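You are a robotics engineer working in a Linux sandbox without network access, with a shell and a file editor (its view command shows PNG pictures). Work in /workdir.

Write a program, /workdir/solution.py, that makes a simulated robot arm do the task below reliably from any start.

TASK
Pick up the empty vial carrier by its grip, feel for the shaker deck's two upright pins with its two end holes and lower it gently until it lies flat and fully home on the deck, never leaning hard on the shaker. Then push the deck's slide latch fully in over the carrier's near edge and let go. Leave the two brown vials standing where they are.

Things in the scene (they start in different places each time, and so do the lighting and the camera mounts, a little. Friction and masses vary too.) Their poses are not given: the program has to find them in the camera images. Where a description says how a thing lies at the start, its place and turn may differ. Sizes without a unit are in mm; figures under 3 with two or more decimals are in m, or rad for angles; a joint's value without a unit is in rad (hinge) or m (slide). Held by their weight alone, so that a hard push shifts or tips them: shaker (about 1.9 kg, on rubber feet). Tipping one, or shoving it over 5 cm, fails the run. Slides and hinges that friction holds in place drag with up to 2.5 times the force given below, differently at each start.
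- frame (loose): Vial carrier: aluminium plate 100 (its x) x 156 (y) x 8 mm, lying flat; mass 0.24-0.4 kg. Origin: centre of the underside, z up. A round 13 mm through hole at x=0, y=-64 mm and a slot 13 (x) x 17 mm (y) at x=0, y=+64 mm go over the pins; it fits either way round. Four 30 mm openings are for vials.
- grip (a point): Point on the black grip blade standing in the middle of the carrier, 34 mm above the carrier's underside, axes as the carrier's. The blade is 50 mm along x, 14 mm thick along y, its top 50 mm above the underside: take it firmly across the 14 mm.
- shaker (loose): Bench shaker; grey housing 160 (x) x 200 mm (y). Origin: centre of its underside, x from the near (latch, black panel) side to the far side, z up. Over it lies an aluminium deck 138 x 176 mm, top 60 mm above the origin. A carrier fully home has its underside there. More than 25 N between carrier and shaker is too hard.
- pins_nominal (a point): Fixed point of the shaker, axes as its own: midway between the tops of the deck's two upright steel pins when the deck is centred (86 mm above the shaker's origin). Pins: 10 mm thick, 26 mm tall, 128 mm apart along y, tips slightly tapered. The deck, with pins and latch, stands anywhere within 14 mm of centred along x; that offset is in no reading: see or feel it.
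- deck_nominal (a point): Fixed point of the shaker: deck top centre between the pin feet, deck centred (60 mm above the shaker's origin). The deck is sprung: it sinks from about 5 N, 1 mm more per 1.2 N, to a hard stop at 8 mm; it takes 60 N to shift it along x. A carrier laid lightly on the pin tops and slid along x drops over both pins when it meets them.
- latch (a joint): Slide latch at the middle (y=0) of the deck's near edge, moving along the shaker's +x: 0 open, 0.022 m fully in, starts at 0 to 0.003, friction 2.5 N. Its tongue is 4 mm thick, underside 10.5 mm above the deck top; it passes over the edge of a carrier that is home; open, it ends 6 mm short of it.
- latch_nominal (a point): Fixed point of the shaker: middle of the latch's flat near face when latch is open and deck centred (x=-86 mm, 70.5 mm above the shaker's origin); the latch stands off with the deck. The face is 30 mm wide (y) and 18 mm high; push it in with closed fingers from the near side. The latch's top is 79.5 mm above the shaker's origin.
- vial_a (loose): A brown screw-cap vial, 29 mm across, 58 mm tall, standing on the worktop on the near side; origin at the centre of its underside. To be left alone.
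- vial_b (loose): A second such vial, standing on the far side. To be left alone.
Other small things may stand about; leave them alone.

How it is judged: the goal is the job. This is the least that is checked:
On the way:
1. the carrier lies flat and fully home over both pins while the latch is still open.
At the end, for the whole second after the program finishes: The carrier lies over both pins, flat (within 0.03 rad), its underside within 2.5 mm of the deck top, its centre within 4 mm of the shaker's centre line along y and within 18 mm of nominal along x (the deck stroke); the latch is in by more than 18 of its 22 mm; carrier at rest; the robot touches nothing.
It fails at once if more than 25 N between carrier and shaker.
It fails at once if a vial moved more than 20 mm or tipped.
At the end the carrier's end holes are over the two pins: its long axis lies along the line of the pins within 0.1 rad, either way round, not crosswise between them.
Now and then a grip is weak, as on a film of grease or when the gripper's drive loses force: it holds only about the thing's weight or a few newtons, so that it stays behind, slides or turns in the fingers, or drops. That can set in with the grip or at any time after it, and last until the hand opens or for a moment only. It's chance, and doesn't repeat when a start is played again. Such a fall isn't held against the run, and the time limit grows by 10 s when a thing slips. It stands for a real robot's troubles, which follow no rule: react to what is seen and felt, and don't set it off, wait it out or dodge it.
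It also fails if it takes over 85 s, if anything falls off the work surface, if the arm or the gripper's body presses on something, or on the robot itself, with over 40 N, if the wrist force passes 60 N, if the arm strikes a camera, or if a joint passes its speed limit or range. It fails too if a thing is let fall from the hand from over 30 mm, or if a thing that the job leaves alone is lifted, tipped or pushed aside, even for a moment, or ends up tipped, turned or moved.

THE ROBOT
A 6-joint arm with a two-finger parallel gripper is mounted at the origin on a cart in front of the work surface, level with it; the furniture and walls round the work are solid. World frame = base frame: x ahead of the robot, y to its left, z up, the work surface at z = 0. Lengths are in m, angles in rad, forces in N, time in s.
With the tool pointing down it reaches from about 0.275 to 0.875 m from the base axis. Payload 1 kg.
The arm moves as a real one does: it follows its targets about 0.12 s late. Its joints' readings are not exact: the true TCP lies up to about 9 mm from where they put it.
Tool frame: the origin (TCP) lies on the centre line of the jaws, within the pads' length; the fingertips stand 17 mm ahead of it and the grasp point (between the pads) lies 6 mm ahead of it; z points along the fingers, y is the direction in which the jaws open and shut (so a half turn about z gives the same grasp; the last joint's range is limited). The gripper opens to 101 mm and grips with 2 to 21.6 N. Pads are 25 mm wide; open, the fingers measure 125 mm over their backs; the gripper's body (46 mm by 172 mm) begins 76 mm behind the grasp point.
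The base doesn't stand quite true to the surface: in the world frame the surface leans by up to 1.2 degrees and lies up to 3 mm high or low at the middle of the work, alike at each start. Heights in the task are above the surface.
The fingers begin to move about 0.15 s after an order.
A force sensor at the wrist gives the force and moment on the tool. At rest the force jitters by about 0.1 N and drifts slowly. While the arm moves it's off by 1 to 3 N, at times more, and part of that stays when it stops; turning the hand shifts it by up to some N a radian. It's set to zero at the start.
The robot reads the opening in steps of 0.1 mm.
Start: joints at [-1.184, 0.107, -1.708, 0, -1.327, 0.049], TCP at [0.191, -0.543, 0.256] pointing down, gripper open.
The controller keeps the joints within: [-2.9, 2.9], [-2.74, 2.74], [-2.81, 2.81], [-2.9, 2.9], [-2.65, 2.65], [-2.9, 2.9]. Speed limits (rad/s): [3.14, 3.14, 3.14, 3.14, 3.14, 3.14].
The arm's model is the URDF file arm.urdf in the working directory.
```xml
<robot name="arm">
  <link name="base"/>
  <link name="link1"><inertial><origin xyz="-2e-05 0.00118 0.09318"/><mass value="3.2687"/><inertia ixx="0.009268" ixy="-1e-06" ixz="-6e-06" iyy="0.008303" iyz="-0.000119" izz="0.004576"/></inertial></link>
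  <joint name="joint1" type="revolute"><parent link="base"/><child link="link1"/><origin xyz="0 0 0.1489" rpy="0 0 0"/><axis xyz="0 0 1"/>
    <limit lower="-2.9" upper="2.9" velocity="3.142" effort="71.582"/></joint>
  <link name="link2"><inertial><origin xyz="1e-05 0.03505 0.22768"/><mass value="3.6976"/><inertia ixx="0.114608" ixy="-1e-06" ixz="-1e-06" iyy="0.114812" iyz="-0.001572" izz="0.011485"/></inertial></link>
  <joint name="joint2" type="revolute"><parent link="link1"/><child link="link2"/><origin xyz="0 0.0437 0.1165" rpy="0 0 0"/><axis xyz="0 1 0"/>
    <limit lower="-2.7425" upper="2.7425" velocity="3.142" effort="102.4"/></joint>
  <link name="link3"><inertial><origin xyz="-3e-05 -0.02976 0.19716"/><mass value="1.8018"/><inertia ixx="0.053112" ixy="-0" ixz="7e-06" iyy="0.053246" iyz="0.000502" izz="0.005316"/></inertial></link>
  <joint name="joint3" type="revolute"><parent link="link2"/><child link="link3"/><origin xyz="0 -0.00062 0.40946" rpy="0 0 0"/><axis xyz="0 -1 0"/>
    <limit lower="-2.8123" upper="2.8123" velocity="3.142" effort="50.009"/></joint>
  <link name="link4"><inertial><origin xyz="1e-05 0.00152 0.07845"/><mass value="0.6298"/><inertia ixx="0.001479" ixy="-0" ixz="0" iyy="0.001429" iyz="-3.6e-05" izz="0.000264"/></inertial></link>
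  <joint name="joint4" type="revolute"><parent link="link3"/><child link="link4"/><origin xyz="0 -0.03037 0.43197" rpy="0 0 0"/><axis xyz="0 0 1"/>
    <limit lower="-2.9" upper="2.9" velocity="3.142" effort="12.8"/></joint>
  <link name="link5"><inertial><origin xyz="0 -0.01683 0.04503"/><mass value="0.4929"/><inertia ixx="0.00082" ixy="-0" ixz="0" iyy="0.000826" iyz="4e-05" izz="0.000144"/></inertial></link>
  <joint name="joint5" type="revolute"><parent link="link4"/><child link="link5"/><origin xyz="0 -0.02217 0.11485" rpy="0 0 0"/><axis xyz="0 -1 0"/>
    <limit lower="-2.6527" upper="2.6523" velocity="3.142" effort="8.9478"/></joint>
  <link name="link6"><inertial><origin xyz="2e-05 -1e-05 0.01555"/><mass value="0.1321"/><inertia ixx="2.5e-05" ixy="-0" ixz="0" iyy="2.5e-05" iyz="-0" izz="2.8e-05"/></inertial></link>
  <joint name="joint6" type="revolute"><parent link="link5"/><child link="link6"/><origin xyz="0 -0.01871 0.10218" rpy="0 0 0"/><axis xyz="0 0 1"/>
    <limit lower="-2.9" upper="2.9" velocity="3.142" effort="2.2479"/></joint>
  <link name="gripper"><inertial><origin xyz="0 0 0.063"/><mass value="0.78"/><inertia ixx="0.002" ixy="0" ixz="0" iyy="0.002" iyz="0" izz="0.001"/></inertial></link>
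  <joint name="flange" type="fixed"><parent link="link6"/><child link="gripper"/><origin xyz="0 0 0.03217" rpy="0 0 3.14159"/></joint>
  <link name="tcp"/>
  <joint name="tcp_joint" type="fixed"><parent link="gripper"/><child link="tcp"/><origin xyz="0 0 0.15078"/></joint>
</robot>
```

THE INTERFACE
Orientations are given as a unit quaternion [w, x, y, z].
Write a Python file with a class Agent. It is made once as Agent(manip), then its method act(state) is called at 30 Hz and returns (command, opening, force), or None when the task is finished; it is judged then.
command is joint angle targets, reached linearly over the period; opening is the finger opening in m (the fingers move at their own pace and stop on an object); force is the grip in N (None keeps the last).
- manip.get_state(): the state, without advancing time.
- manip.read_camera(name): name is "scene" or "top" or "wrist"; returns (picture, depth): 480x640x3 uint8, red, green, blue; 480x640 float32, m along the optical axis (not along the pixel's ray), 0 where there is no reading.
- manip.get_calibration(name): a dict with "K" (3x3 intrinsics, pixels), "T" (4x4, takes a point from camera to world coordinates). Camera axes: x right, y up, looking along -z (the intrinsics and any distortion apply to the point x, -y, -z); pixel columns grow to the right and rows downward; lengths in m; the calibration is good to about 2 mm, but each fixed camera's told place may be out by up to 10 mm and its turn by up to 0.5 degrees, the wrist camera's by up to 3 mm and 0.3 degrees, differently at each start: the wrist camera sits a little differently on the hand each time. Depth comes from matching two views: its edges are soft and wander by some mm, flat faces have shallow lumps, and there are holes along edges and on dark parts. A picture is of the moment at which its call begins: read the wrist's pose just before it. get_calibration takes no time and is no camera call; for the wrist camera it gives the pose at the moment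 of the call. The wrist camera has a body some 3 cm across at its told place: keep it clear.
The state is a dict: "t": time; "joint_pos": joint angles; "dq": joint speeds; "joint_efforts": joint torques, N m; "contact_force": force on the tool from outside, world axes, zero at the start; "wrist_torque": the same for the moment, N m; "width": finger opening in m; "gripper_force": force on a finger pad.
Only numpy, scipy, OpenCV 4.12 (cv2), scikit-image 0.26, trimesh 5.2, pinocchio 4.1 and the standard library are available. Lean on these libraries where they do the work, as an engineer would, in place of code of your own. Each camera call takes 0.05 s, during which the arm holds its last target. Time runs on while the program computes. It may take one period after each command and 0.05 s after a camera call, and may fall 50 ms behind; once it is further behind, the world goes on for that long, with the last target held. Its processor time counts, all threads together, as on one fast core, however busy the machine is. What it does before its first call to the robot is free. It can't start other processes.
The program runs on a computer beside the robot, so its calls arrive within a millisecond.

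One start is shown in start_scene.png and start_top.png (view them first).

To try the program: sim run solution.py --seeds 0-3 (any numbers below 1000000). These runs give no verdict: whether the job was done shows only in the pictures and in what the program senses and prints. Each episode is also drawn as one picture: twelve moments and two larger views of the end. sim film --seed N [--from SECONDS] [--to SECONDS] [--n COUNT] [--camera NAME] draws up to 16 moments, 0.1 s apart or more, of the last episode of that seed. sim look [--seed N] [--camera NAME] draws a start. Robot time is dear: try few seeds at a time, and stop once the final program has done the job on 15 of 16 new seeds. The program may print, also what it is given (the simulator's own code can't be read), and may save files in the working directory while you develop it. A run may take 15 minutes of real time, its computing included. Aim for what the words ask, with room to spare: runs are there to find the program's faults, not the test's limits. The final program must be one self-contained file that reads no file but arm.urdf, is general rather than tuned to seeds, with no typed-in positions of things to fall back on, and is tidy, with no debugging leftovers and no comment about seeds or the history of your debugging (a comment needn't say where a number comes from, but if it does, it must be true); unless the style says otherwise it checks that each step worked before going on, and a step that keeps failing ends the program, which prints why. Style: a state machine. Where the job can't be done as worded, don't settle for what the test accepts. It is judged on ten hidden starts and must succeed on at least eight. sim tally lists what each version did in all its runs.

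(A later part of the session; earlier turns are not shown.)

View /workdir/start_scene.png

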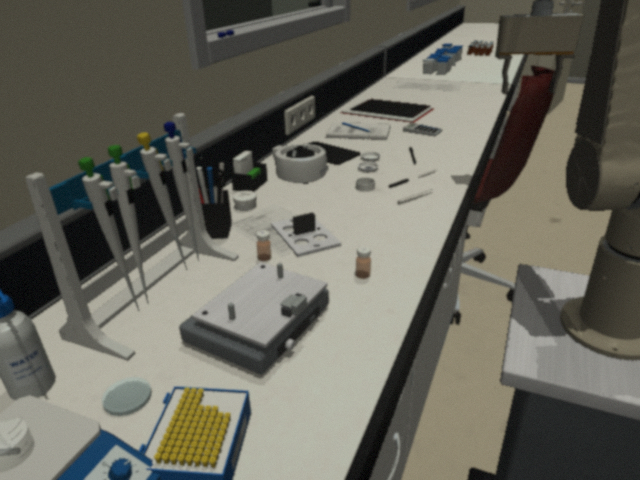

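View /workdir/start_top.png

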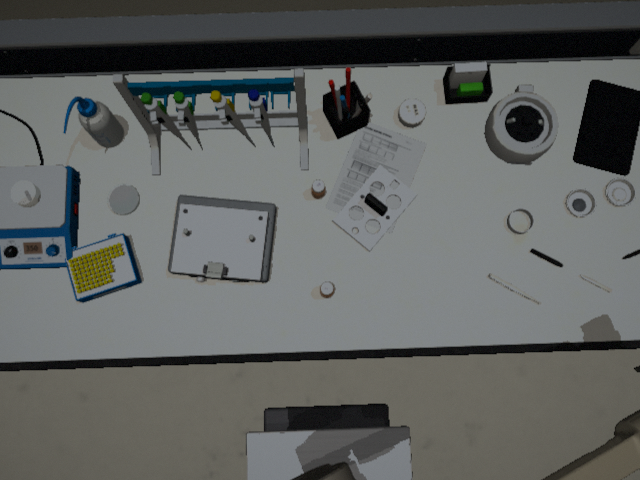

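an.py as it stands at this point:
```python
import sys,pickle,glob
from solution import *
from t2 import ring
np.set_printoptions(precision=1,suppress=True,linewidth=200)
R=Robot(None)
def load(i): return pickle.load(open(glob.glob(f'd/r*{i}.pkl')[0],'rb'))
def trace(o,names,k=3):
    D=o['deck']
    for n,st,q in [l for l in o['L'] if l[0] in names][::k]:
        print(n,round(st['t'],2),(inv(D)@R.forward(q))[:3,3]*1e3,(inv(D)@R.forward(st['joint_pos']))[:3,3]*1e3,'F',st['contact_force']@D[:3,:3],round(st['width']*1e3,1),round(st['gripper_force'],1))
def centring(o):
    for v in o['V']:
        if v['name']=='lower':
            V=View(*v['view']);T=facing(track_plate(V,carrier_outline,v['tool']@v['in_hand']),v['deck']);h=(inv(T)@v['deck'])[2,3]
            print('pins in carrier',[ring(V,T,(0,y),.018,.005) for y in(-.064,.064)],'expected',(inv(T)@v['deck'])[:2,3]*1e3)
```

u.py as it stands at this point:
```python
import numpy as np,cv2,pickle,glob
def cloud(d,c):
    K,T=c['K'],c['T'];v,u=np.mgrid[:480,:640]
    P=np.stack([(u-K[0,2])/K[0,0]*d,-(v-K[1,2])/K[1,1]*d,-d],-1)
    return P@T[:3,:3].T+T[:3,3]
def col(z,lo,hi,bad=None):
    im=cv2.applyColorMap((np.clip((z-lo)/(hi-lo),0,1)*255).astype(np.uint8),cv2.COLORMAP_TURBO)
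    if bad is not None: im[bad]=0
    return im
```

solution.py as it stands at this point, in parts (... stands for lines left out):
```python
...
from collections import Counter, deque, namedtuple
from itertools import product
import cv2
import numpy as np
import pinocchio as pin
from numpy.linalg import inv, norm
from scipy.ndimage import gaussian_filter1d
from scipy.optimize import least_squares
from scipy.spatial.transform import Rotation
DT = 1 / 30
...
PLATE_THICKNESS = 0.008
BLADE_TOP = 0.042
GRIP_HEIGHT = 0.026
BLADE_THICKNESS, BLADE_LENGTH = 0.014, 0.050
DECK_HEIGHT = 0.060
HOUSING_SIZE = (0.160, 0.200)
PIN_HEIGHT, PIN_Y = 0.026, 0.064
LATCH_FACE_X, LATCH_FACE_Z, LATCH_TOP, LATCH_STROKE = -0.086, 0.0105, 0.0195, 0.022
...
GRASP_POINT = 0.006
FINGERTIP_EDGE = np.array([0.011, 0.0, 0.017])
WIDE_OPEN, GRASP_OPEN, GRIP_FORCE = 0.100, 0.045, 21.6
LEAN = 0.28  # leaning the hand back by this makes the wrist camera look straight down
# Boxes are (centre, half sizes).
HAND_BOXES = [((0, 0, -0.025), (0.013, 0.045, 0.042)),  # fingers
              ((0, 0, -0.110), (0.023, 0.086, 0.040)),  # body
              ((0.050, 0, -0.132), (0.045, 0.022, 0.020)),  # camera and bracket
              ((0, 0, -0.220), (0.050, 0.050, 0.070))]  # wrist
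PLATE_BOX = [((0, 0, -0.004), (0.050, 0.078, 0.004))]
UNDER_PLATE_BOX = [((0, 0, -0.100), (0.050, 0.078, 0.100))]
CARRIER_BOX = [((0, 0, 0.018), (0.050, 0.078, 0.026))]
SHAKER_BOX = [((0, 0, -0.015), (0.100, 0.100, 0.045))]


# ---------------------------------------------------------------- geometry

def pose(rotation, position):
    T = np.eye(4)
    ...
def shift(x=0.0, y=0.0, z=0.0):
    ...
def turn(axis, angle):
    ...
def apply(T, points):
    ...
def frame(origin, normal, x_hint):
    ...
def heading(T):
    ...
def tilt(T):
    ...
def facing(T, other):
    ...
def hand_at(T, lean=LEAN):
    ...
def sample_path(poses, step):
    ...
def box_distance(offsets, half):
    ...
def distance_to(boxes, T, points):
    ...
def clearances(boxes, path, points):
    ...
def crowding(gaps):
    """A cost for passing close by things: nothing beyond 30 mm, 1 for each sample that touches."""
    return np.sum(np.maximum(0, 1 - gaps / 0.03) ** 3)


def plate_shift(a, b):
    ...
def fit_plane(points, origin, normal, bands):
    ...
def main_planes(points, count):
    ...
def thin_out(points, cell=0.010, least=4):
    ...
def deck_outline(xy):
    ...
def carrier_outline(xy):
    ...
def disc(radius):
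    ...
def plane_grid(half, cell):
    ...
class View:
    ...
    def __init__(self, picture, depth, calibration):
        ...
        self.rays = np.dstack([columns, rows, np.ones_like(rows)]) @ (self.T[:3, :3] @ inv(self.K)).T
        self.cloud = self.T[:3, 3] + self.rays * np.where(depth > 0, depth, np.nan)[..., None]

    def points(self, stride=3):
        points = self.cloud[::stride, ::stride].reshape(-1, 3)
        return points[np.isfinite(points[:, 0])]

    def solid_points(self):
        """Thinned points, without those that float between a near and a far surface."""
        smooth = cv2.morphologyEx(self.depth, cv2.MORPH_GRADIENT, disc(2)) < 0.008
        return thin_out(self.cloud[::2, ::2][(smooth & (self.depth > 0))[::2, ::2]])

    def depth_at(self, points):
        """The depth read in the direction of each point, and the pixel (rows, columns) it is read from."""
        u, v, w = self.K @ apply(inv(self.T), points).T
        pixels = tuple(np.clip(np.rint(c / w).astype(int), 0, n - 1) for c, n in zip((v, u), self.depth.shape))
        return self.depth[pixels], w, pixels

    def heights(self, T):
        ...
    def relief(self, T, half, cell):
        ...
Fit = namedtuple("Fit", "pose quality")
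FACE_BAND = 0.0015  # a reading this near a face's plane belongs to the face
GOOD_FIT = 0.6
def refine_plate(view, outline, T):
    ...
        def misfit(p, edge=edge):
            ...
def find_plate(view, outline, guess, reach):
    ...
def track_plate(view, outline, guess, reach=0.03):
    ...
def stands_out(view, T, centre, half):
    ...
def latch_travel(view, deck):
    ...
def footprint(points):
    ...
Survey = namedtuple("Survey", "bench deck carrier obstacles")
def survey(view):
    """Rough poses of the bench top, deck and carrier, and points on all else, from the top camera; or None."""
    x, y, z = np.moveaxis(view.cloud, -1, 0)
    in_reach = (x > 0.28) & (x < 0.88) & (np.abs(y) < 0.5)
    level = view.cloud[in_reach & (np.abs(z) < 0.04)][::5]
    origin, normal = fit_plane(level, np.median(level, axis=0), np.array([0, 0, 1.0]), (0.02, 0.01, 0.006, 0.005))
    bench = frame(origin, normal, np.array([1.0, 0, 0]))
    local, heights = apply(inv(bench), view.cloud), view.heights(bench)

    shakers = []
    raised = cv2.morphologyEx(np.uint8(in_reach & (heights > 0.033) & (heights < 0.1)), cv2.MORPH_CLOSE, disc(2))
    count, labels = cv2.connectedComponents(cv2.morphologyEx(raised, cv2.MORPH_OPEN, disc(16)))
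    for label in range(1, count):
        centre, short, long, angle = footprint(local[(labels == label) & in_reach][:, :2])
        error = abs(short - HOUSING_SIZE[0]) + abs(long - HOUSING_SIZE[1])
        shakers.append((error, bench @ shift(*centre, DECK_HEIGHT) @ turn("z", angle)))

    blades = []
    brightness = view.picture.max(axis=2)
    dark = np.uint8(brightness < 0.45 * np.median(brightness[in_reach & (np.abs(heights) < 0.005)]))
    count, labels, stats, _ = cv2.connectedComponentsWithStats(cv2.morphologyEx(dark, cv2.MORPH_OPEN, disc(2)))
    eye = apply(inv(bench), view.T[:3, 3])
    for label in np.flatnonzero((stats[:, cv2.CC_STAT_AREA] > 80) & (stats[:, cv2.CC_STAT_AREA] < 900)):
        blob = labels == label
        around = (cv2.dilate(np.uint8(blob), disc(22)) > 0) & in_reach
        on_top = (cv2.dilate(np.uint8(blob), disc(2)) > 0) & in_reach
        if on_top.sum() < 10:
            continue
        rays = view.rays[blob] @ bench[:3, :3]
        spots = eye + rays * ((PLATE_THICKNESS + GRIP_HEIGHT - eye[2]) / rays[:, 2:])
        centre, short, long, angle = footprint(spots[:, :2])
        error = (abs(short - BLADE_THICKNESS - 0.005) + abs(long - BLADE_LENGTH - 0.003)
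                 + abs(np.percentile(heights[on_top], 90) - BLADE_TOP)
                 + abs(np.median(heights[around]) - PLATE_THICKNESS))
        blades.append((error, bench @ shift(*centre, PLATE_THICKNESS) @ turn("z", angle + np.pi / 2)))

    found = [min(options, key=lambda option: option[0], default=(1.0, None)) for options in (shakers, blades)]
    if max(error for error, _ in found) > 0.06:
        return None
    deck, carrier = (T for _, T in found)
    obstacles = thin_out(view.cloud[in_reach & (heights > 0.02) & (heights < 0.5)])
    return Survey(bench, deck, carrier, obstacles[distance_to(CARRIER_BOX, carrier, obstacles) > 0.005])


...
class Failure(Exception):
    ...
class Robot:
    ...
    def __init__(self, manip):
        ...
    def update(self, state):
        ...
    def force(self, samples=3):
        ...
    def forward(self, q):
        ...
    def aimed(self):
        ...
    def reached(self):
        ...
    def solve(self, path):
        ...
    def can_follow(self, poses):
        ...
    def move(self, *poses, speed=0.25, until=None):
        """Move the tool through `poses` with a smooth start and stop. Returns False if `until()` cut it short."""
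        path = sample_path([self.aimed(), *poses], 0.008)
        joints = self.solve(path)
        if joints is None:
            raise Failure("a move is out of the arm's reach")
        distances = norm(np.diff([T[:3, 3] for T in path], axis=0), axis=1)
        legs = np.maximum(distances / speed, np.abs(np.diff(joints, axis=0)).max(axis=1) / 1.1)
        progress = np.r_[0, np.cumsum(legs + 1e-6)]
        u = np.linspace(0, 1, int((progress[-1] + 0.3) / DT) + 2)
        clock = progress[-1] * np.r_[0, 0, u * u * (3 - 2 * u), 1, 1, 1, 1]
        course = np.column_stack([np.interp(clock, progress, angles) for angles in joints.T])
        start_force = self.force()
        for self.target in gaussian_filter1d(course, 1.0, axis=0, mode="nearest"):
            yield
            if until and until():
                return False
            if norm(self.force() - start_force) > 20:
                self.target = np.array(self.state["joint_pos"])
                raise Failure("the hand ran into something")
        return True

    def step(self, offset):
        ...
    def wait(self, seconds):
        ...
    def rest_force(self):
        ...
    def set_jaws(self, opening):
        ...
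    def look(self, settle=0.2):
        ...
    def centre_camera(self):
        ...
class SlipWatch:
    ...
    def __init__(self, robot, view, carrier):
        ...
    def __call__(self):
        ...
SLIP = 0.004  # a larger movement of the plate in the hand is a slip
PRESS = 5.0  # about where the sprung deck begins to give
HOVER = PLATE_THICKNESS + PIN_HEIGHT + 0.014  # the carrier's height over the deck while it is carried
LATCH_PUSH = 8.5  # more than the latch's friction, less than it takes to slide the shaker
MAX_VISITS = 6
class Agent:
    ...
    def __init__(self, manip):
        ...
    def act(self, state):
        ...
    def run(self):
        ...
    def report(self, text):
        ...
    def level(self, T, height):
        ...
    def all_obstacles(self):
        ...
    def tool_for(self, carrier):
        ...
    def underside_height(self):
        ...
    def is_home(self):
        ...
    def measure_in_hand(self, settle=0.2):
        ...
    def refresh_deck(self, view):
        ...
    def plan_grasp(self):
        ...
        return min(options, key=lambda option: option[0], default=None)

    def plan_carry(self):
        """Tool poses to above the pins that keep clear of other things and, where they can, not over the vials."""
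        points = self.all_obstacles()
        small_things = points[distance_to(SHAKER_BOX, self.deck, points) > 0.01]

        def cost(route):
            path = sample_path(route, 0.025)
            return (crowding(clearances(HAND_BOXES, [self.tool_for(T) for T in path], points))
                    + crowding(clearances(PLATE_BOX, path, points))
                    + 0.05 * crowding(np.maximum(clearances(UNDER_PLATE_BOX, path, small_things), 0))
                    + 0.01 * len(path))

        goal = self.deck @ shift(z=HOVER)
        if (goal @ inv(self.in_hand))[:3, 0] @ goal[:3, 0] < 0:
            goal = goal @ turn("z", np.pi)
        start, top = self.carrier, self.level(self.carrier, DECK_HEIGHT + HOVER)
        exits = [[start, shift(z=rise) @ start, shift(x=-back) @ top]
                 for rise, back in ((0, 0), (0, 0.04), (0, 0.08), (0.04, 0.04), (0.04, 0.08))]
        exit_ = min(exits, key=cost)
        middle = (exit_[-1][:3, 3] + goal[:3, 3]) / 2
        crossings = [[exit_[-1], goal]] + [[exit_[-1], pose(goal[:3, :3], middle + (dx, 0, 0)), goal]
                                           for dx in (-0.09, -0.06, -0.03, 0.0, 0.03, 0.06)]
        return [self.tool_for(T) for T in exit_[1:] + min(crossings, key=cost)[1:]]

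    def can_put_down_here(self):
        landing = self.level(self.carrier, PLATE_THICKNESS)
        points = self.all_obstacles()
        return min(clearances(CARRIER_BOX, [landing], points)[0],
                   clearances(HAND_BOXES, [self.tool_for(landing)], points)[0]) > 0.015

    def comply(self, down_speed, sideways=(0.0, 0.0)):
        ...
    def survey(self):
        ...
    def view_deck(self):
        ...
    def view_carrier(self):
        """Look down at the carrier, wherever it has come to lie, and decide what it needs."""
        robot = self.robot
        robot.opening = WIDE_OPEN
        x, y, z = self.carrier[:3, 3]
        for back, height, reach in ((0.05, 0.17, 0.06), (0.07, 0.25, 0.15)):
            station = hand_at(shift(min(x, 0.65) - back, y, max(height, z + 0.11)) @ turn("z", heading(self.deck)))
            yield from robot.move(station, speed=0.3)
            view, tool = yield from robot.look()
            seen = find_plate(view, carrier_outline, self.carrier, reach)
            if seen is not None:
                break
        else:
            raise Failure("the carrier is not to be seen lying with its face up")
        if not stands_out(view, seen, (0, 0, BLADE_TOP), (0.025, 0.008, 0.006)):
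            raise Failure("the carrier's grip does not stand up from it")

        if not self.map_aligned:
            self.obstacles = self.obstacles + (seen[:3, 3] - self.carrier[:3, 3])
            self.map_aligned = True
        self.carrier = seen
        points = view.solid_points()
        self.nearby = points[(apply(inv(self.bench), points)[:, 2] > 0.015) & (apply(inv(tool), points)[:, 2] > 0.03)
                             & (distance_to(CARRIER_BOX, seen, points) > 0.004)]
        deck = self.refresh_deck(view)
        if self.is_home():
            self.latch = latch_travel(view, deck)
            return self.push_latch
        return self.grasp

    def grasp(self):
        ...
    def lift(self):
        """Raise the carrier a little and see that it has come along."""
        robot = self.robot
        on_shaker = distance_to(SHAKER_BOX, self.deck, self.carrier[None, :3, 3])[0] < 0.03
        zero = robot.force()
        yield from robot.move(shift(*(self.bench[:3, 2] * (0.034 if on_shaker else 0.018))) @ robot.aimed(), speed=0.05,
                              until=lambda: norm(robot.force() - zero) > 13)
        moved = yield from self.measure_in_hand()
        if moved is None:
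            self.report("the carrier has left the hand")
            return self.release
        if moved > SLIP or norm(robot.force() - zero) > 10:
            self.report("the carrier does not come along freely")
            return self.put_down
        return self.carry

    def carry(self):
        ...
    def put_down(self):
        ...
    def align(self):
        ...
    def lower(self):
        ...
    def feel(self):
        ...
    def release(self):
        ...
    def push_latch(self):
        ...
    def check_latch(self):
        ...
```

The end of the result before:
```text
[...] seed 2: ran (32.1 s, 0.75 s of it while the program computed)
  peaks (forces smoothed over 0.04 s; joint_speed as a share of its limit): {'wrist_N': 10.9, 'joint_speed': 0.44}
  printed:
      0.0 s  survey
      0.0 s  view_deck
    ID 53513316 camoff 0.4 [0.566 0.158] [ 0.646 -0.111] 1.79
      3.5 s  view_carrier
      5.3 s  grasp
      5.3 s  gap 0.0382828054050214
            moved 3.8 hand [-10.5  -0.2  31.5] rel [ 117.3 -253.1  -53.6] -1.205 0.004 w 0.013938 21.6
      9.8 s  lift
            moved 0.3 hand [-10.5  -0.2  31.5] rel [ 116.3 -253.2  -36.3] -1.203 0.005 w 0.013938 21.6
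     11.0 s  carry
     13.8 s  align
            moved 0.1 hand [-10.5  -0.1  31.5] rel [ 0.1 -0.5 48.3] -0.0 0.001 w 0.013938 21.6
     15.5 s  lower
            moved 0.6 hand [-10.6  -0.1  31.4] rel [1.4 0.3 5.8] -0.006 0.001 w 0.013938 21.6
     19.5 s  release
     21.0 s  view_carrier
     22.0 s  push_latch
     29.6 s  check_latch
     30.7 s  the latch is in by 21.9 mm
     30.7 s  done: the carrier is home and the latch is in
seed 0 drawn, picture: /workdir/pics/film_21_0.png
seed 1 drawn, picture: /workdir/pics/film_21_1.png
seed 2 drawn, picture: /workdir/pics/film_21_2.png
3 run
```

```bash
cd /workdir; python3 -c "
from an import *
o=load('25617831');trace(o,['grasp','lift','carry'],4)
for i in '25617831 06646702 45952266 01009659 24721926 77201675 53513316'.split():centring(load(i))
"; sim film --seed 5 --from 7 --to 12 --n 12 --camera scene; sim tally
```

```text
grasp 4.56 [ 50.7 276.5 103.7] [ 50.3 276.  102.6] F [-1.4 -1.1 -0.7] 100.0 0.0
grasp 4.98 [ 50.7 276.5 103.6] [ 50.7 276.2 103.7] F [-1.3 -1.2 -0.5] 100.0 0.0
grasp 5.12 [ 50.6 276.4 102.7] [ 50.8 276.3 103.8] F [-1.2 -0.8 -0.6] 89.0 0.0
grasp 5.25 [ 50.5 276.3 101. ] [ 51.1 276.5 103.8] F [-1.3 -0.8 -0.3] 70.4 0.0
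grasp 5.38 [ 50.3 276.2  98.6] [ 50.7 276.4 102. ] F [-1.3 -0.5 -1.1] 51.4 0.0
grasp 5.52 [ 50.  276.   95.7] [ 50.6 276.4  99.7] F [-1.5 -0.6 -0.6] 45.3 0.0
grasp 5.65 [ 49.7 275.8  92.3] [ 50.3 276.4  96.8] F [-1.8 -0.5 -0.9] 45.0 0.0
grasp 5.78 [ 49.4 275.6  88.6] [ 50.1 276.3  93.4] F [-0.9 -0.1  0.2] 45.0 0.0
grasp 5.92 [ 49.  275.4  84.7] [ 49.8 276.3  89.5] F [-1.4 -0.   0.1] 45.0 0.0
grasp 6.05 [ 48.7 275.2  80.6] [ 49.5 276.3  85.3] F [-0.2 -0.2 -0.6] 45.0 0.0
grasp 6.18 [ 58.5 275.9  68. ] [ 49.5 276.2  81.1] F [-0.5 -0.3 -0.4] 45.0 0.0
grasp 6.32 [ 79.2 277.7  46.4] [ 59.8 278.9  71.5] F [-1.7  1.4 -0.1] 45.0 0.0
grasp 6.45 [ 94.9 279.1  29.9] [ 77.1 279.2  48.3] F [-0.3  0.2 -1.7] 45.0 0.0
grasp 6.58 [104.5 279.9  19.9] [ 92.9 280.2  30.1] F [ 0.2  0.6 -1. ] 45.0 0.0
grasp 6.72 [107.  280.1  17.2] [102.8 280.6  19. ] F [-0.3  0.4 -0.5] 45.0 0.0
grasp 6.85 [107.  280.1  17.2] [106.2 280.5  16.5] F [ 0.   0.8 -1.3] 45.0 0.0
grasp 6.98 [107.  280.1  17.2] [107.6 280.9  17.8] F [-0.2  0.7 -0.7] 45.0 0.0
grasp 7.12 [107.  280.1  17.2] [107.1 280.5  17.2] F [-0.6  0.4 -0.9] 45.0 0.0
grasp 7.25 [107.  280.1  17. ] [107.5 280.5  17.7] F [-0.3  0.4 -0.3] 45.0 0.0
grasp 7.38 [107.  280.1  14.1] [107.3 280.3  17.4] F [-0.4  0.4 -0.8] 45.0 0.0
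grasp 7.52 [107.  280.1   8.5] [108.5 280.9  16.5] F [-0.2  0.9 -0.3] 45.0 0.0
grasp 7.65 [107.1 280.2   1.1] [107.5 280.4   9.7] F [-0.3  0.6 -0.6] 45.0 0.0
grasp 7.78 [107.1 280.2  -6.6] [107.1 280.2   1.8] F [-0.1  0.5 -0.4] 45.0 0.0
grasp 7.92 [107.1 280.3 -13.6] [107.1 280.2  -6. ] F [ 0.3  0.6 -0.8] 45.0 0.0
grasp 8.05 [107.1 280.3 -18.7] [106.9 280.1 -13.3] F [ 0.2  0.9 -0.8] 45.0 0.0
grasp 8.18 [107.1 280.3 -20.7] [106.9 280.1 -18.5] F [-0.1  0.5 -0.7] 45.0 0.0
grasp 8.32 [107.1 280.3 -20.8] [106.9 280.1 -20.7] F [-0.1  0.7 -0.8] 45.0 0.0
grasp 8.45 [107.1 280.3 -20.8] [107.3 280.3 -20.5] F [-0.1  0.7 -0.5] 45.0 0.0
grasp 8.58 [107.1 280.3 -20.8] [107.1 280.2 -20.7] F [-0.1  0.7 -0.6] 38.2 0.0
grasp 8.72 [107.1 280.3 -20.8] [107.3 280.3 -20.5] F [-0.1  0.7 -0.4] 20.2 0.0
grasp 8.85 [107.1 280.3 -20.8] [106.9 279.9 -20.6] F [-0.5  0.1  0.1] 13.9 21.6
lift 8.98 [107.1 280.3 -20.8] [107.  279.9 -20.6] F [-0.6  0.4 -0.2] 13.9 21.6
lift 9.17 [107.1 280.3 -20.2] [107.  279.9 -20.6] F [-0.8  0.6  0.3] 13.9 21.6
lift 9.3 [107.1 280.3 -16.8] [107.  279.9 -20.6] F [-0.3  0.5 -0.1] 13.9 21.6
lift 9.43 [107.1 280.3 -11.8] [105.3 279.7 -20.2] F [-0.5  0.9 -3.6] 13.9 21.6
lift 9.57 [107.1 280.3  -6.7] [105.  279.4 -15.3] F [-0.1  0.6 -3.2] 13.9 21.6
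lift 9.7 [107.1 280.3  -3.4] [106.2 280.   -8.4] F [ 0.   0.9 -2.8] 13.9 21.6
lift 9.83 [107.1 280.3  -2.8] [106.7 280.2  -4.1] F [ 0.1  0.4 -3.6] 13.9 21.6
lift 9.97 [107.1 280.3  -2.8] [105.9 280.   -3.9] F [-0.2  0.4 -4.3] 13.9 21.6
lift 10.1 [107.1 280.3  -2.8] [106.  280.   -3.9] F [-0.3  0.6 -4.4] 13.9 21.6
carry 10.34 [106.8 280.2  -3. ] [106.  280.   -3.8] F [-0.3  0.4 -4.8] 13.9 21.6
carry 10.53 [103.4 279.7  -1. ] [106.  279.9  -3.7] F [-0.1  0.3 -5.9] 13.9 21.6
carry 10.66 [ 95.6 279.    7.3] [103.4 279.5  -3.2] F [ 1.7  1.  -9.6] 13.9 21.6
carry 10.84 [ 84.1 277.8  19.8] [ 91.  277.8   3.2] F [  0.5   0.9 -12.1] 14.4 22.4
carry 11.03 [ 69.2 276.4  36. ] [ 87.1 279.9  32.2] F [-0.3  1.2 -0.8] 13.9 21.6
carry 11.16 [ 51.4 274.7  55.3] [ 74.1 277.9  39.9] F [ 1.1  0.7 -3.9] 13.9 21.6
carry 11.34 [ 31.6 272.3  76.7] [ 55.1 276.9  61.6] F [ 1.5  1.4 -2.6] 13.9 21.6
carry 11.53 [ 28.  257.8  82.1] [ 32.  271.8  83.3] F [-1.7  1.6 -3. ] 13.9 21.6
carry 11.66 [ 30.1 239.3  81.9] [ 31.7 263.3  87.9] F [-0.4  2.7 -2.2] 13.9 21.6
carry 11.84 [ 32.2 221.2  81.7] [ 31.2 239.9  86.1] F [-0.6  0.3 -2.7] 13.9 21.6
carry 12.03 [ 34.2 203.9  81.5] [ 33.9 217.4  86.6] F [-0.6 -1.  -2.4] 13.9 21.6
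carry 12.16 [ 36.  187.5  81.3] [ 35.3 207.3  86.1] F [-1.   1.2 -2.4] 13.9 21.6
carry 12.34 [ 37.8 172.2  81.2] [ 36.7 187.6  86. ] F [-1.8  0.5 -2.7] 13.9 21.6
carry 12.53 [ 39.4 158.   81. ] [ 38.9 168.7  86.2] F [-0.8 -1.8 -3.5] 13.9 21.6
carry 12.66 [ 40.9 144.7  80.9] [ 39.8 160.2  85.8] F [-1.  -0.2 -3.4] 13.9 21.6
carry 12.84 [ 36.8 122.6  80.8] [ 41.3 144.4  85.6] F [-1.4  0.  -3.3] 13.9 21.6
carry 13.03 [27.3 92.4 80.8] [ 35.2 114.5  86.2] F [-2.8 -3.1 -2.7] 13.9 21.6
carry 13.16 [18.8 65.4 80.7] [28.6 95.8 85.7] F [-2.2  1.1 -4.2] 13.9 21.6
carry 13.34 [11.5 42.3 80.7] [19.2 65.1 85.5] F [-1.1  0.3 -3.5] 13.9 21.6
carry 13.53 [ 5.6 23.6 80.7] [10.9 37.3 86. ] F [-1.8 -2.6 -2.7] 13.9 21.6
carry 13.66 [ 1.4 10.  80.7] [ 7.1 25.7 84.8] F [-1.3 -0.7 -3.2] 13.9 21.6
carry 13.84 [-1.1  2.  80.7] [ 1.9 10.1 83. ] F [-1.  -0.9 -3. ] 13.9 21.6
carry 14.03 [-1.8 -0.  80.7] [-1.2  1.5 81.4] F [-1.4 -1.3 -3.3] 13.9 21.6
pins in carrier [array([ -1.6, -63.6,   4.4]), array([-1.8, 64.6,  4.4])] expected [-2.   0.2]
pins in carrier [array([ -1.6, -63.9,   4.4]), array([-1.9, 63.3,  4.4])] expected [-1.5 -0.4]
pins in carrier [array([ -1.7, -62.4,   4.3]), array([-1.1, 63.8,  4.3])] expected [-1.6  0.4]
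pins in carrier [array([ -2. , -63.7,   4.4]), array([-1.7, 64.2,  4.4])] expected [-1.4 -0.3]
pins in carrier [array([ -1.5, -65. ,   4.3]), array([-0.9, 62.7,  4.2])] expected [-1.2 -0.6]
pins in carrier [array([ -1.8, -63.7,   4.4]), array([-1.2, 64.7,  4.4])] expected [-1.   0.5]
pins in carrier [array([ -1.8, -63.7,   4.3]), array([-1.7, 63.9,  4.3])] expected [-1.4 -0.3]
picture: /workdir/pics/part_0_5.png
version 1, grab.py: 8 runs, on seeds 0-7; peak wrist force 0 N, highest fall 0 mm, largest shift of a thing to be left alone 0 mm
version 2, look.py: 4 runs, on seeds 3-6; peak wrist force 1 N, highest fall 0 mm, largest shift of a thing to be left alone 0 mm
version 3, dev.py: 2 runs, on seeds 3-4; peak wrist force 11 N, highest fall 0 mm, largest shift of a thing to be left alone 0 mm
version 4, dev.py: 7 runs, on seeds 0-2,5-8; peak wrist force 11 N, highest fall 0 mm, largest shift of a thing to be left alone 0 mm
The program as it stands hasn't run.
```

View /workdir/pics/part_0_5.png

```bash
cd /workdir; sim film --seed 5 --from 10.2 --to 11.2 --n 6 --camera wrist; python3 -c "
from an import *
o=load('25617831')
for n,st,q in o['L']:
  if 10<st['t']<11.2:print(round(st['t'],2),R.forward(st['joint_pos'])[:3,3]*1e3,st['contact_force'],st['wrist_torque']*1e3)
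print(o['nearby'][np.argsort(o['nearby'][:,2])][::3]*1e3)
"
```

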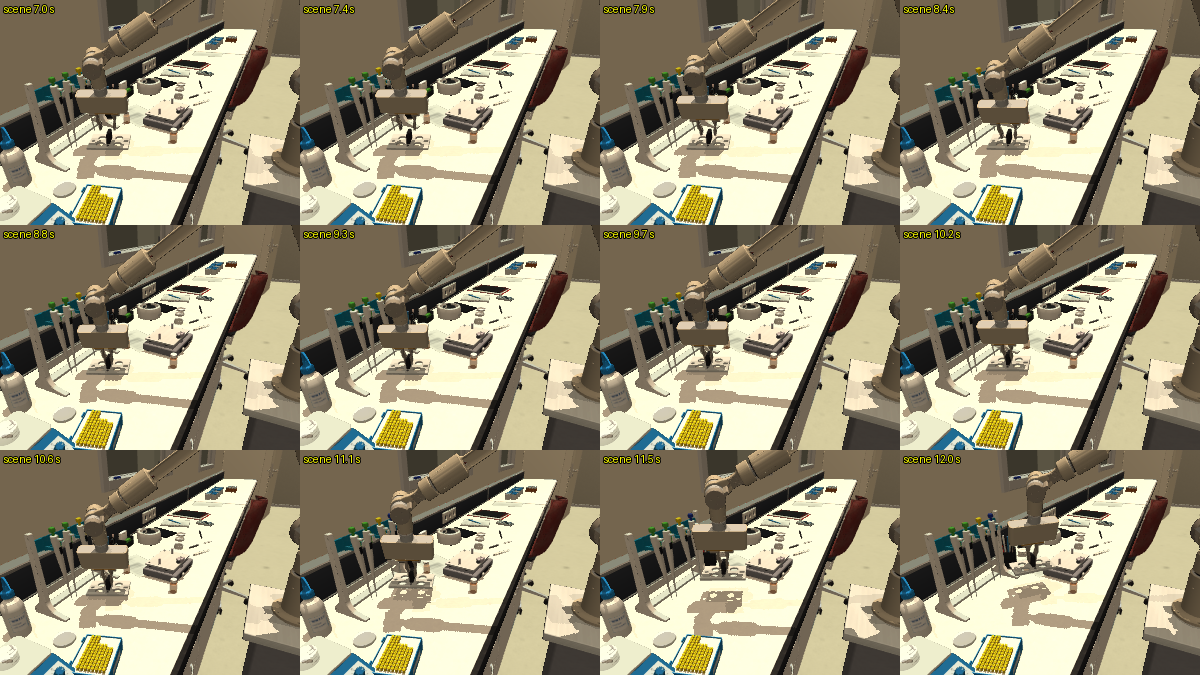

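```text
picture: /workdir/pics/part_1_5.png
10.03 [652.  136.4  63.4] [-0.2  0.6 -3.9] [343.7 221.9  20.1]
10.07 [652.  136.5  63.4] [-0.1  0.7 -4. ] [342.4 254.3   5.6]
10.1 [652.  136.5  63.5] [-0.1  0.7 -4.4] [363.6 296.9  -2.2]
10.13 [652.  136.4  63.5] [-0.   0.7 -4.3] [381.3 298.3  11.8]
10.28 [652.  136.4  63.5] [-0.3  0.6 -4.9] [386.4 329.9   3.5]
10.31 [652.  136.5  63.6] [-0.2  0.5 -4.8] [365.  334.8  -5.6]
10.34 [652.  136.5  63.6] [-0.1  0.5 -4.8] [375.3 350.8   3. ]
10.38 [652.  136.5  63.6] [-0.3  0.4 -5. ] [392.3 373.4  -0.4]
10.41 [652.  136.4  63.6] [-0.3  0.5 -4.9] [388.9 381.6   9.2]
10.44 [652.  136.5  63.6] [-0.2  0.6 -5. ] [375.2 383.    1.2]
10.53 [652.  136.4  63.7] [ 0.   0.4 -5.9] [433.2 379.4   5.8]
10.56 [652.  136.4  63.7] [ 0.5  0.3 -6.4] [430.8 388.3   3.8]
10.59 [651.9 136.4  63.8] [ 1.4  0.4 -7.3] [444.9 288.2  39.7]
10.62 [651.1 136.4  63.9] [ 2.2  1.  -8.6] [581.5 299.4  98.5]
10.66 [649.3 136.3  64.2] [ 2.   0.9 -9.5] [651.8 401.7 120.7]
10.69 [646.7 136.2  64.6] [  1.2   1.  -10.7] [720.3 528.5 114.5]
10.78 [639.4 135.7  67.1] [  0.6   0.8 -12.1] [804.8 830.4 103.3]
10.81 [637.6 135.6  68.8] [ -0.1   1.  -11.6] [ 779.5 1020.7   42.3]
10.84 [636.7 135.7  70.3] [  0.8   1.  -12. ] [ 794.4 1002.3   23.3]
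10.88 [635.2 134.9  73.3] [-0.9 -0.7 -6.1] [ 171.5  463.2 -250.2]
10.91 [634.6 134.8  78.7] [-2.7  0.  -4.8] [263.2 543.  -50.1]
10.94 [634.6 135.2  85.4] [-1.3 -0.6 -3.2] [ 129.7  507.1 -180.4]
11.03 [632.4 137.8  99.3] [-0.2  1.3 -0.8] [305.9 122.7  38.1]
11.06 [630.9 139.  102.7] [ 0.   1.5 -1. ] [344.6 202.2  25.6]
11.09 [629.4 139.5 104.4] [ 2.1  2.1 -2.2] [440.3 -61.7  95.6]
11.12 [625.7 138.7 105.4] [ 3.1  1.7 -3.6] [ 442.7 -120.3  113.7]
11.16 [619.2 137.1 106.7] [ 1.2  0.6 -3.8] [286.7 118.4  21.1]
11.19 [612.3 135.8 108.7] [-1.2 -0.1 -4.2] [241.7 317.8 -25.9]
[[ 424.2  -91.5   27.8]
 [ 428.1  -87.7   32.3]
 [ 428.2 -147.8   38.2]
 [ 434.4  -85.3   38.3]
 [ 434.1  -94.1   38.7]
 [ 435.7  -74.9   39.2]
 [ 430.5 -147.8   39.5]
 [ 437.2  -84.3   40.5]
 [ 438.4  -55.6   40.8]
 [ 439.1  -48.5   41.1]
 [ 444.8 -210.7   58.1]
 [ 465.3 -211.5   58.5]
 [ 455.4 -211.3   58.6]
 [ 437.8 -195.    58.7]
 [ 445.1 -205.1   58.9]
 [ 433.1   33.5   59. ]
 [ 444.7 -184.9   59.1]
 [ 445.2 -165.3   59.1]
 [ 455.1 -164.8   59.2]
 [ 455.1 -154.9   59.3]
 [ 545.  -219.2   59.4]
 [ 462.4 -145.7   59.5]
 [ 514.8 -216.5   59.5]
 [ 465.7  -84.6   59.6]
 [ 454.5  -57.    59.6]
 [ 454.2  -86.7   59.7]
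 [ 459.1 -146.4   59.8]
 [ 446.2 -185.3   60.3]
 [ 443.  -203.    60.4]
 [ 453.9 -174.9   60.5]
 [ 554.1 -220.6   60.6]
 [ 448.3  -94.2   60.7]
 [ 485.5 -211.4   60.7]
 [ 454.8  -75.4   60.8]
 [ 455.5  -57.4   60.9]
 [ 455.2  -85.    60.9]
 [ 465.2  -65.    61. ]
 [ 505.3 -213.1   61.1]
 [ 570.9 -183.1   61.4]
 [ 464.5 -105.1   62. ]
 [ 572.5 -154.6   62.1]
 [ 524.8  -47.5   62.4]
 [ 534.8  -47.8   62.6]
 [ 573.7 -135.1   62.8]
 [ 581.3  -74.3   63.1]
 [ 582.6  -55.4   63.3]
 [ 575.   -54.9   64.8]
 [ 447.7 -108.4   67. ]
 [ 460.9 -106.9   72.7]
 [ 461.8 -134.9   74.3]
 [ 454.9 -134.9   74.5]
 [ 444.9 -134.8   76.2]
 [ 437.9 -134.    78.7]
 [ 441.7 -125.2   80.2]]
```

View /workdir/pics/part_1_5.png

```bash
cd /workdir; python3 -c "
from an import *
from u import col
o=load('25617831');v=o['V'][2];V=View(*v['view']);h=V.heights(o['deck'])+.06
cv2.imwrite('m.png',np.hstack([V.picture[...,::-1],col(np.nan_to_num(h),0,.15,V.depth==0)]))
P=V.points(1);P=P[(P[:,0]>.69)&(P[:,2]>.022)];print(thin_out(P,.01,3)*1e3)
"
```

View /workdir/m.png

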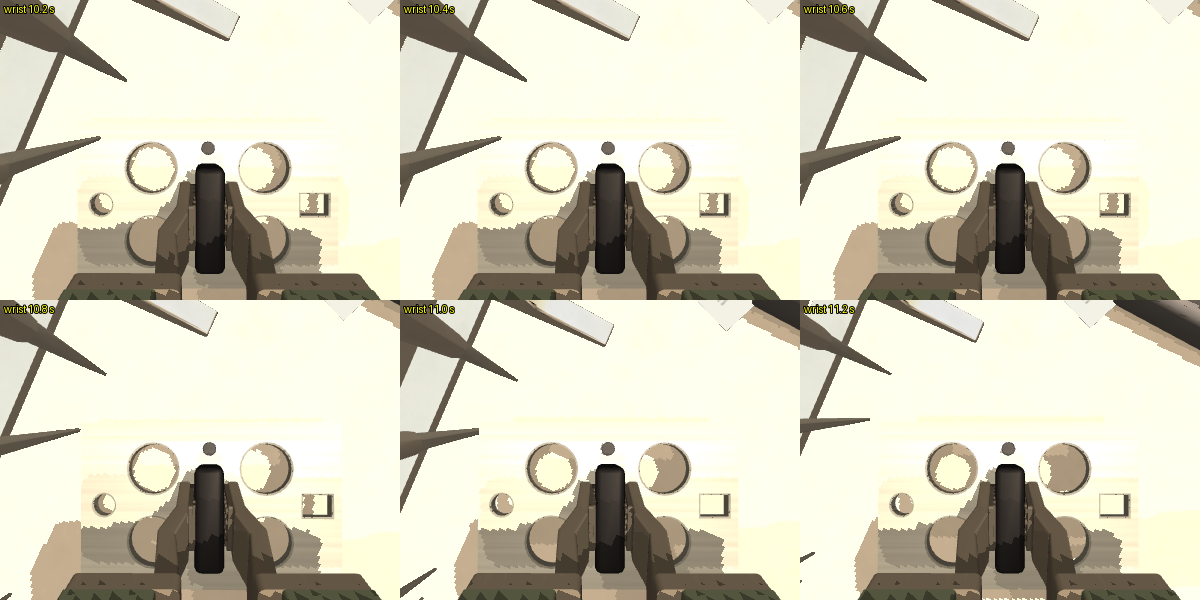

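```text
[[693.4 -53.8  31.1]
 [690.7 -42.3  34.4]
 [690.4 -45.   42.3]
 [708.5  26.1  22.5]
 [707.9  31.4  22.4]
 [716.7  18.6  23. ]
 [715.7  25.   23.3]
 [716.1  31.8  23.4]
 [724.8  18.2  24.7]
 [725.1  24.9  25.5]
 [725.5  32.1  25. ]
 [729.1  87.   46.2]
 [728.5  87.6  55.3]
 [727.7  88.2  65.2]
 [727.   88.   74.8]
 [726.4  88.   85. ]
 [725.8  88.8  94.2]
 [725.5  89.7 101. ]
 [727.4  90.6  76.4]
 [726.6  90.8  85.3]
 [725.9  91.4  95.3]
 [724.9  91.5 101.5]
 [729.7 126.2  35.7]
 [729.6 126.5  45.1]
 [729.2 127.1  55.2]
 [728.7 129.   64.7]
 [728.3 129.8  71. ]
 [728.7 131.   67.6]
 [727.9 131.3  75.6]
 [727.2 132.2  85.7]
 [727.3 133.4  95.1]
 [726.2 134.7 105.4]
 [725.2 135.5 110.6]
 [728.5 229.6 107.4]
 [727.5 228.9 115.8]
 [725.9 228.  124.9]
 [724.5 228.3 132.1]
 [729.9 234.1  58.4]
 [729.3 234.1  66.3]
 [728.9 233.5  75.6]
 [728.6 232.1  85.4]
 [728.2 231.8  94.8]
 [728.4 232.  104.9]
 [726.7 232.6 114.6]
 [725.6 232.8 125.2]
 [724.2 231.5 133.2]
 [729.7 259.3  73.7]
 [729.3 259.7  85.6]
 [729.2 259.7  95.5]
 [729.8 261.7  77.4]
 [729.1 261.3  84.9]
 [729.2 261.8  95.8]
 [728.8 262.  102.5]
 [734.2  17.3  26.8]
 [738.1  19.   31.5]
 [733.1  25.   28.3]
 [737.9  25.   32.2]
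 [734.3  33.5  27.1]
 [737.7  32.4  31.5]
 [738.2  79.   52.8]
 [734.3  84.9  25.6]
 [732.   84.9  35.1]
 [732.6  85.4  44.8]
 [732.6  85.6  55.7]
 [732.7  85.8  64.7]
 [733.9  87.   74.4]
 [732.   84.6  83.7]
 [730.8  90.2  76.9]
 [734.3 125.2  25.6]
 [733.3 126.1  34.5]
 [732.5 126.7  44.6]
 [732.6 127.7  54.8]
 [733.5 129.1  65.1]
 [733.7 129.7  72. ]
 [737.9 132.1  45.1]
 [733.7 131.8  55.9]
 [732.7 132.9  65.7]
 [733.6 132.3  75.2]
 [733.2 131.7  84.3]
 [731.1 133.5  93.2]
 [731.3 228.8 116.2]
 [734.5 239.3  26. ]
 [734.6 238.2  35.3]
 [733.7 237.2  44.9]
 [732.4 235.9  55.2]
 [732.8 236.4  64.7]
 [733.  235.3  74.9]
 [732.9 234.7  84.4]
 [732.3 234.2  94.8]
 [732.8 233.5 104.5]
 [732.6 230.6 110.9]
 [737.4 243.1  25. ]
 [737.4 243.8  35. ]
 [737.3 243.8  45.3]
 [735.7 242.6  54.7]
 [734.2 240.8  67. ]
 [735.5 243.9  94.4]
 [736.3 246.1 104.3]
 [733.2 243.3 114.8]
 [731.3 259.7  47.7]
 [730.9 259.7  54.5]
 [730.8 259.6  66.1]
 [730.6 259.7  74.4]
 [730.1 259.7  94.4]
 [735.7 264.8  26.1]
 [733.9 262.9  35.1]
 [733.3 262.7  45.6]
 [733.5 263.2  55.6]
 [733.  263.   65. ]
 [732.6 263.7  75.1]
 [732.5 264.1  85.3]
 [732.3 263.1  94.4]
 [731.1 262.  102.4]
 [738.1 272.4  25.7]
 [738.2 273.4  46.2]
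 [737.8 274.6  54.9]
 [736.5 274.3  64.6]
 [736.6 275.2  74.9]
 [733.9 272.1  84.7]
 [739.7 281.4  71.2]
 [743.6  13.4  26.2]
 [743.6  16.9  35.7]
 [744.6  18.8  41.7]
 [742.   25.5  36.9]
 [744.8  24.9  41.9]
 [745.   33.5  26.3]
 [744.4  32.2  35. ]
 [746.   31.6  41.8]
 [745.9  74.2  25.4]
 [744.3  75.3  35.7]
 [742.5  76.8  44.8]
 [744.6  76.9  54.8]
 [742.6 125.9  26. ]
 [744.4 125.8  33.6]
 [746.4 127.9  45.7]
 [745.  128.8  57. ]
 [743.3 129.6  66.1]
 [745.1 131.8  23.5]
 [741.7 132.   33.8]
 [741.1 130.3  73.6]
 [744.3 245.   25.2]
 [744.  244.9  34.9]
 [744.8 244.4  45.4]
 [745.6 244.5  54.6]
 [744.6 243.   65.3]
 [743.7 241.8  74.5]
 [746.2 255.5  25.5]
 [742.9 252.1  34.4]
 [746.3 257.3  86.3]
 [743.4 254.5  94.5]
 [741.6 269.4  46.1]
 [744.5 275.4  25.2]
 [744.7 275.6  35. ]
 [742.6 275.1  43.1]
 [746.4 276.4  57. ]
 [744.5 275.3  75.2]
 [741.2 271.9  83.6]
 [745.7 284.9  25.3]
 [744.9 285.   35.1]
 [743.7 284.7  44.5]
 [744.2 283.9  54.8]
 [742.4 283.   64.1]
 [749.1 292.5  26.5]
 [748.4 292.2  33.9]
 [748.4 293.1  46.1]
 [746.5 291.   53.8]
 [752.3   7.3  24.5]
 [752.4  33.   25.7]
 [751.1  32.7  32.1]
 [756.6  69.   24.2]
 [750.8  70.8  25.1]
 [752.5  71.6  33.1]
 [753.4  82.1  24.7]
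 [755.7 126.   25. ]
 [754.5 126.9  34.2]
 [752.7 127.9  44.7]
 [755.3 135.7  23.6]
 [758.6 139.3  38.3]
 [751.6 248.5  36.1]
 [755.7 253.   25.6]
 [756.1 264.6  26.5]
 [756.9 267.1  45.6]
 [752.5 262.3  54. ]
 [750.6 278.4  27.6]
 [755.5 284.8  25.3]
 [756.7 287.6  35.4]
 [754.  285.   44.8]
 [754.1 286.1  54.4]
 [752.2 284.3  62. ]
 [753.4 295.8  25. ]
 [751.3 297.1  35. ]
 [752.9 295.8  43. ]
 [758.2 291.6  52. ]
 [755.8 304.5  25.3]
 [754.4 302.5  33.2]
 [761.8 126.   24.5]
 [763.5 139.5  25.4]
 [762.8 258.1  23.5]
 [764.1 257.2  47.5]
 [768.2 262.   26.6]
 [764.2 274.6  25.5]
 [763.7 274.9  34.2]
 [763.8 275.9  45.8]
 [763.8 277.2  55.2]
 [768.8 280.9  24.1]
 [768.7 281.5  36.8]
 [767.2 281.2  46.7]
 [763.7 295.3  24.6]
 [763.  295.5  33.9]
 [762.  295.2  41.8]
 [768.1 301.4  26.6]
 [768.1 302.8  32. ]
 [775.2 266.2  24.3]
 [771.8 263.6  33. ]
 [772.3 285.6  25.1]
 [772.2 286.1  33.9]
 [778.  293.6  24.8]
 [775.6 291.1  31.2]
 [771.  305.4  25.6]
 [781.2 296.7  24.7]
 [782.8 306.2  22.7]]
```

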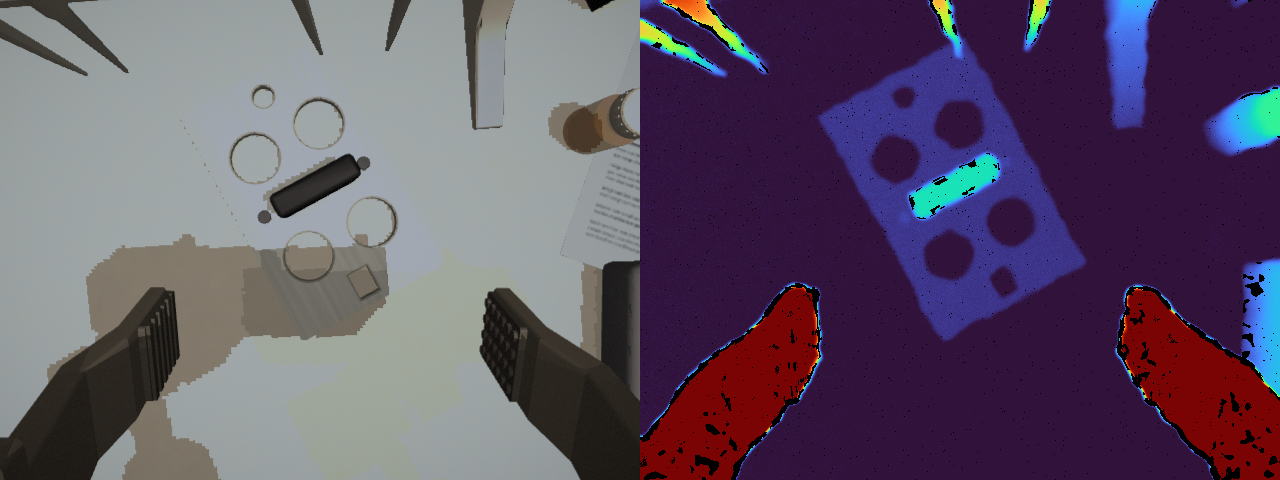

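```bash
cd /workdir; python3 - <<'E'
s=open('p1.py').read()
a=s.index("    def solid_points"); b=s.index("    def depth_at")
s=s[:a]+'''    def points_beyond(self, tool):
        """Points on everything but the hand's own fingers, whose blurred edges are left out too."""
        fingers = cv2.dilate(np.uint8(self.heights(tool) < 0.03), disc(10)) > 0
        return self.cloud[::2, ::2][(~fingers & (self.depth > 0))[::2, ::2]]

'''+s[b:]
s=s.replace('''CARRIER_BOX = [((0, 0, 0.018), (0.050, 0.078, 0.026))]''','''CARRIER_BOXES = PLATE_BOX + [((0, 0, 0.021), (0.037, 0.019, 0.021))]  # the blade with room for its blur''')
s=s.replace("distance_to(CARRIER_BOX, carrier, obstacles) > 0.005","distance_to(CARRIER_BOXES, carrier, obstacles) > 0.02")
s=s.replace('''1 for each sample that touches."""
    return np.sum(np.maximum(0, 1 - gaps / 0.03) ** 3)''','''rising steeply as a gap closes."""
    return np.sum(np.maximum(0, 1 - gaps / 0.03) ** 3 + 5 * np.maximum(0, 1 - gaps / 0.006))''')
open('p1.py','w').write(s)
s=open('p2.py').read()
a=s.index("        points = view.solid_points()"); b=s.index("        deck = self.refresh_deck(view)\n        if self.is_home")
s=s[:a]+'''        points = view.points_beyond(tool)
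        points = points[apply(inv(self.bench), points)[:, 2] > 0.009]
        self.nearby = thin_out(points[distance_to(CARRIER_BOXES, seen, points) > 0.005], least=2)
'''+s[b:]
s=s.replace("clearances(CARRIER_BOX,","clearances(CARRIER_BOXES,")
s=s.replace("0.034 if on_shaker else 0.018","0.034 if on_shaker else 0.010")
a=s.index("        def cost(route)"); b=s.index("        exit_ = min")
s=s[:a]+'''        def cost(route):
            path, fine_path = sample_path(route, 0.03), sample_path(route, 0.012)
            return (crowding(clearances(HAND_BOXES, [self.tool_for(T) for T in path], points))
                    + crowding(clearances(PLATE_BOX, fine_path, points))
                    + 0.01 * crowding(np.maximum(clearances(UNDER_PLATE_BOX, path, small_things), 0))
                    + 0.005 * len(fine_path))

        goal = self.deck @ shift(z=HOVER)
        if self.tool_for(goal)[:3, 0] @ goal[:3, 0] < 0:
            goal = goal @ turn("z", np.pi)
        start, top = self.carrier, self.level(self.carrier, DECK_HEIGHT + HOVER)
        # Out from under what overhangs, or up first, or both at once.
        exits = [[start, shift(x=-out, z=rise) @ start, shift(x=-back) @ top]
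                 for out, rise, back in ((0, 0, 0), (0, 0, 0.05), (0, 0.05, 0), (0, 0.05, 0.06),
                                         (0.03, 0, 0.05), (0.05, 0, 0.08))]
'''+s[b:]
s=s.replace("start_force) > 20","start_force) > 25")
open('p2.py','w').write(s)
E
cat p1.py p2.py > solution.py; cat > t3.py <<'E'
from an import *
import time
o=load('25617831');v=o['V'][2];V=View(*v['view'])
A=Agent(None);A.deck=o['deck'];A.bench=A.deck@shift(z=-.06);A.obstacles=o['obs']
C=find_plate(V,carrier_outline,v['carrier'],.06)
p=V.points_beyond(v['tool']);p=p[apply(inv(A.bench),p)[:,2]>.009];A.nearby=thin_out(p[distance_to(CARRIER_BOXES,C,p)>.005],least=2);print(len(A.nearby),len(A.obstacles))
A.obstacles=A.obstacles[distance_to(CARRIER_BOXES,C,A.obstacles)>.02]
q0=[l[2] for l in o['L'] if l[0]=='grasp'][0]
def go(c):
    A.carrier=c;A.robot.target=q0;A.robot.target=A.robot.solve(sample_path([A.robot.aimed(),hand_at(shift(c[0,3]-.05,c[1,3],.17))],.03))[-1]
    t=time.time();_,gap,way=A.plan_grasp();t=time.time()-t;A.in_hand=inv(way[2])@c;A.carrier=shift(z=.009)@c
    t2=time.time();r=A.plan_carry();t2=time.time()-t2;path=sample_path([A.tool_for(A.carrier)]+r,.008);P=A.all_obstacles()
    return gap,clearances(HAND_BOXES,path,P).min(),clearances(PLATE_BOX,[T@A.in_hand for T in path],P).min(),tilt(way[2]@turn('x',np.pi)),t,t2,r
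g=go(C);print(np.round(g[:6],3).tolist(),[(T@A.in_hand)[:3,3]*1e3 for T in g[6]])
for x in(.655,.635):
  for y in(.13,.17,.21,.25):
    print(x,y,['%d/%d/%d(%.1f)'%(g[0]*1e3,g[1]*1e3,g[2]*1e3,g[3]) for g in [go(A.level(shift(x,y)@turn('z',a),.008)) for a in(0,.8,1.2,1.4,1.57,1.8,2.0,2.4)]])
E
OMP_NUM_THREADS=1 python3 t3.py
```

```text
265 2336
[0.013, 0.015, -0.002, 0.273, 0.117, 0.087] [array([604.8, 136. ,  23.9]), array([572.9, 134.8, 115.4]), array([545.4,   1.3, 112.4]), array([ 517.9, -132.3,  109.4])]
0.655 0.13 ['25/36/19(0.5)', '11/18/1(0.3)', '19/19/0(0.6)', '13/12/0(0.8)', '0/3/1(0.4)', '8/10/0(0.4)', '14/15/-1(0.3)', '15/17/11(0.3)']
0.655 0.17 ['24/39/26(0.5)', '14/19/9(0.3)', '9/12/12(0.6)', '-1/-1/7(0.8)', '0/8/1(0.1)', '0/3/7(0.1)', '9/9/22(0.7)', '25/24/26(0.5)']
0.655 0.21 ['25/39/26(0.5)', '22/27/25(0.5)', '8/8/5(0.6)', '3/7/-1(0.1)', '4/4/0(0.1)', '8/10/5(0.6)', '13/17/5(0.4)', '23/26/0(0.3)']
0.655 0.25 ['25/37/22(0.5)', '13/21/0(0.3)', '14/19/-1(0.5)', '4/6/0(0.6)', '11/12/1(0.7)', '19/22/-1(0.6)', '22/27/-1(0.4)', '20/31/-3(0.5)']
0.635 0.13 ['20/34/19(0.3)', '21/38/15(0.3)', '15/18/15(0.3)', '12/16/19(0.5)', '11/16/19(0.4)', '14/19/16(0.3)', '27/35/10(0.3)', '28/34/24(0.3)']
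0.635 0.17 ['19/36/26(0.3)', '27/39/22(0.3)', '16/22/26(0.3)', '11/13/25(0.3)', '7/15/19(0.1)', '11/17/17(0.3)', '16/22/26(0.3)', '23/32/26(0.3)']
0.635 0.21 ['21/34/26(0.3)', '22/33/26(0.3)', '14/23/13(0.3)', '9/17/14(0.3)', '8/7/20(0.1)', '14/13/25(0.4)', '17/17/24(0.3)', '29/46/10(0.3)']
0.635 0.25 ['20/34/26(0.3)', '28/39/11(0.3)', '16/15/11(0.3)', '12/11/18(0.5)', '14/18/21(0.4)', '15/21/15(0.3)', '28/29/7(0.3)', '24/32/13(0.3)']
```

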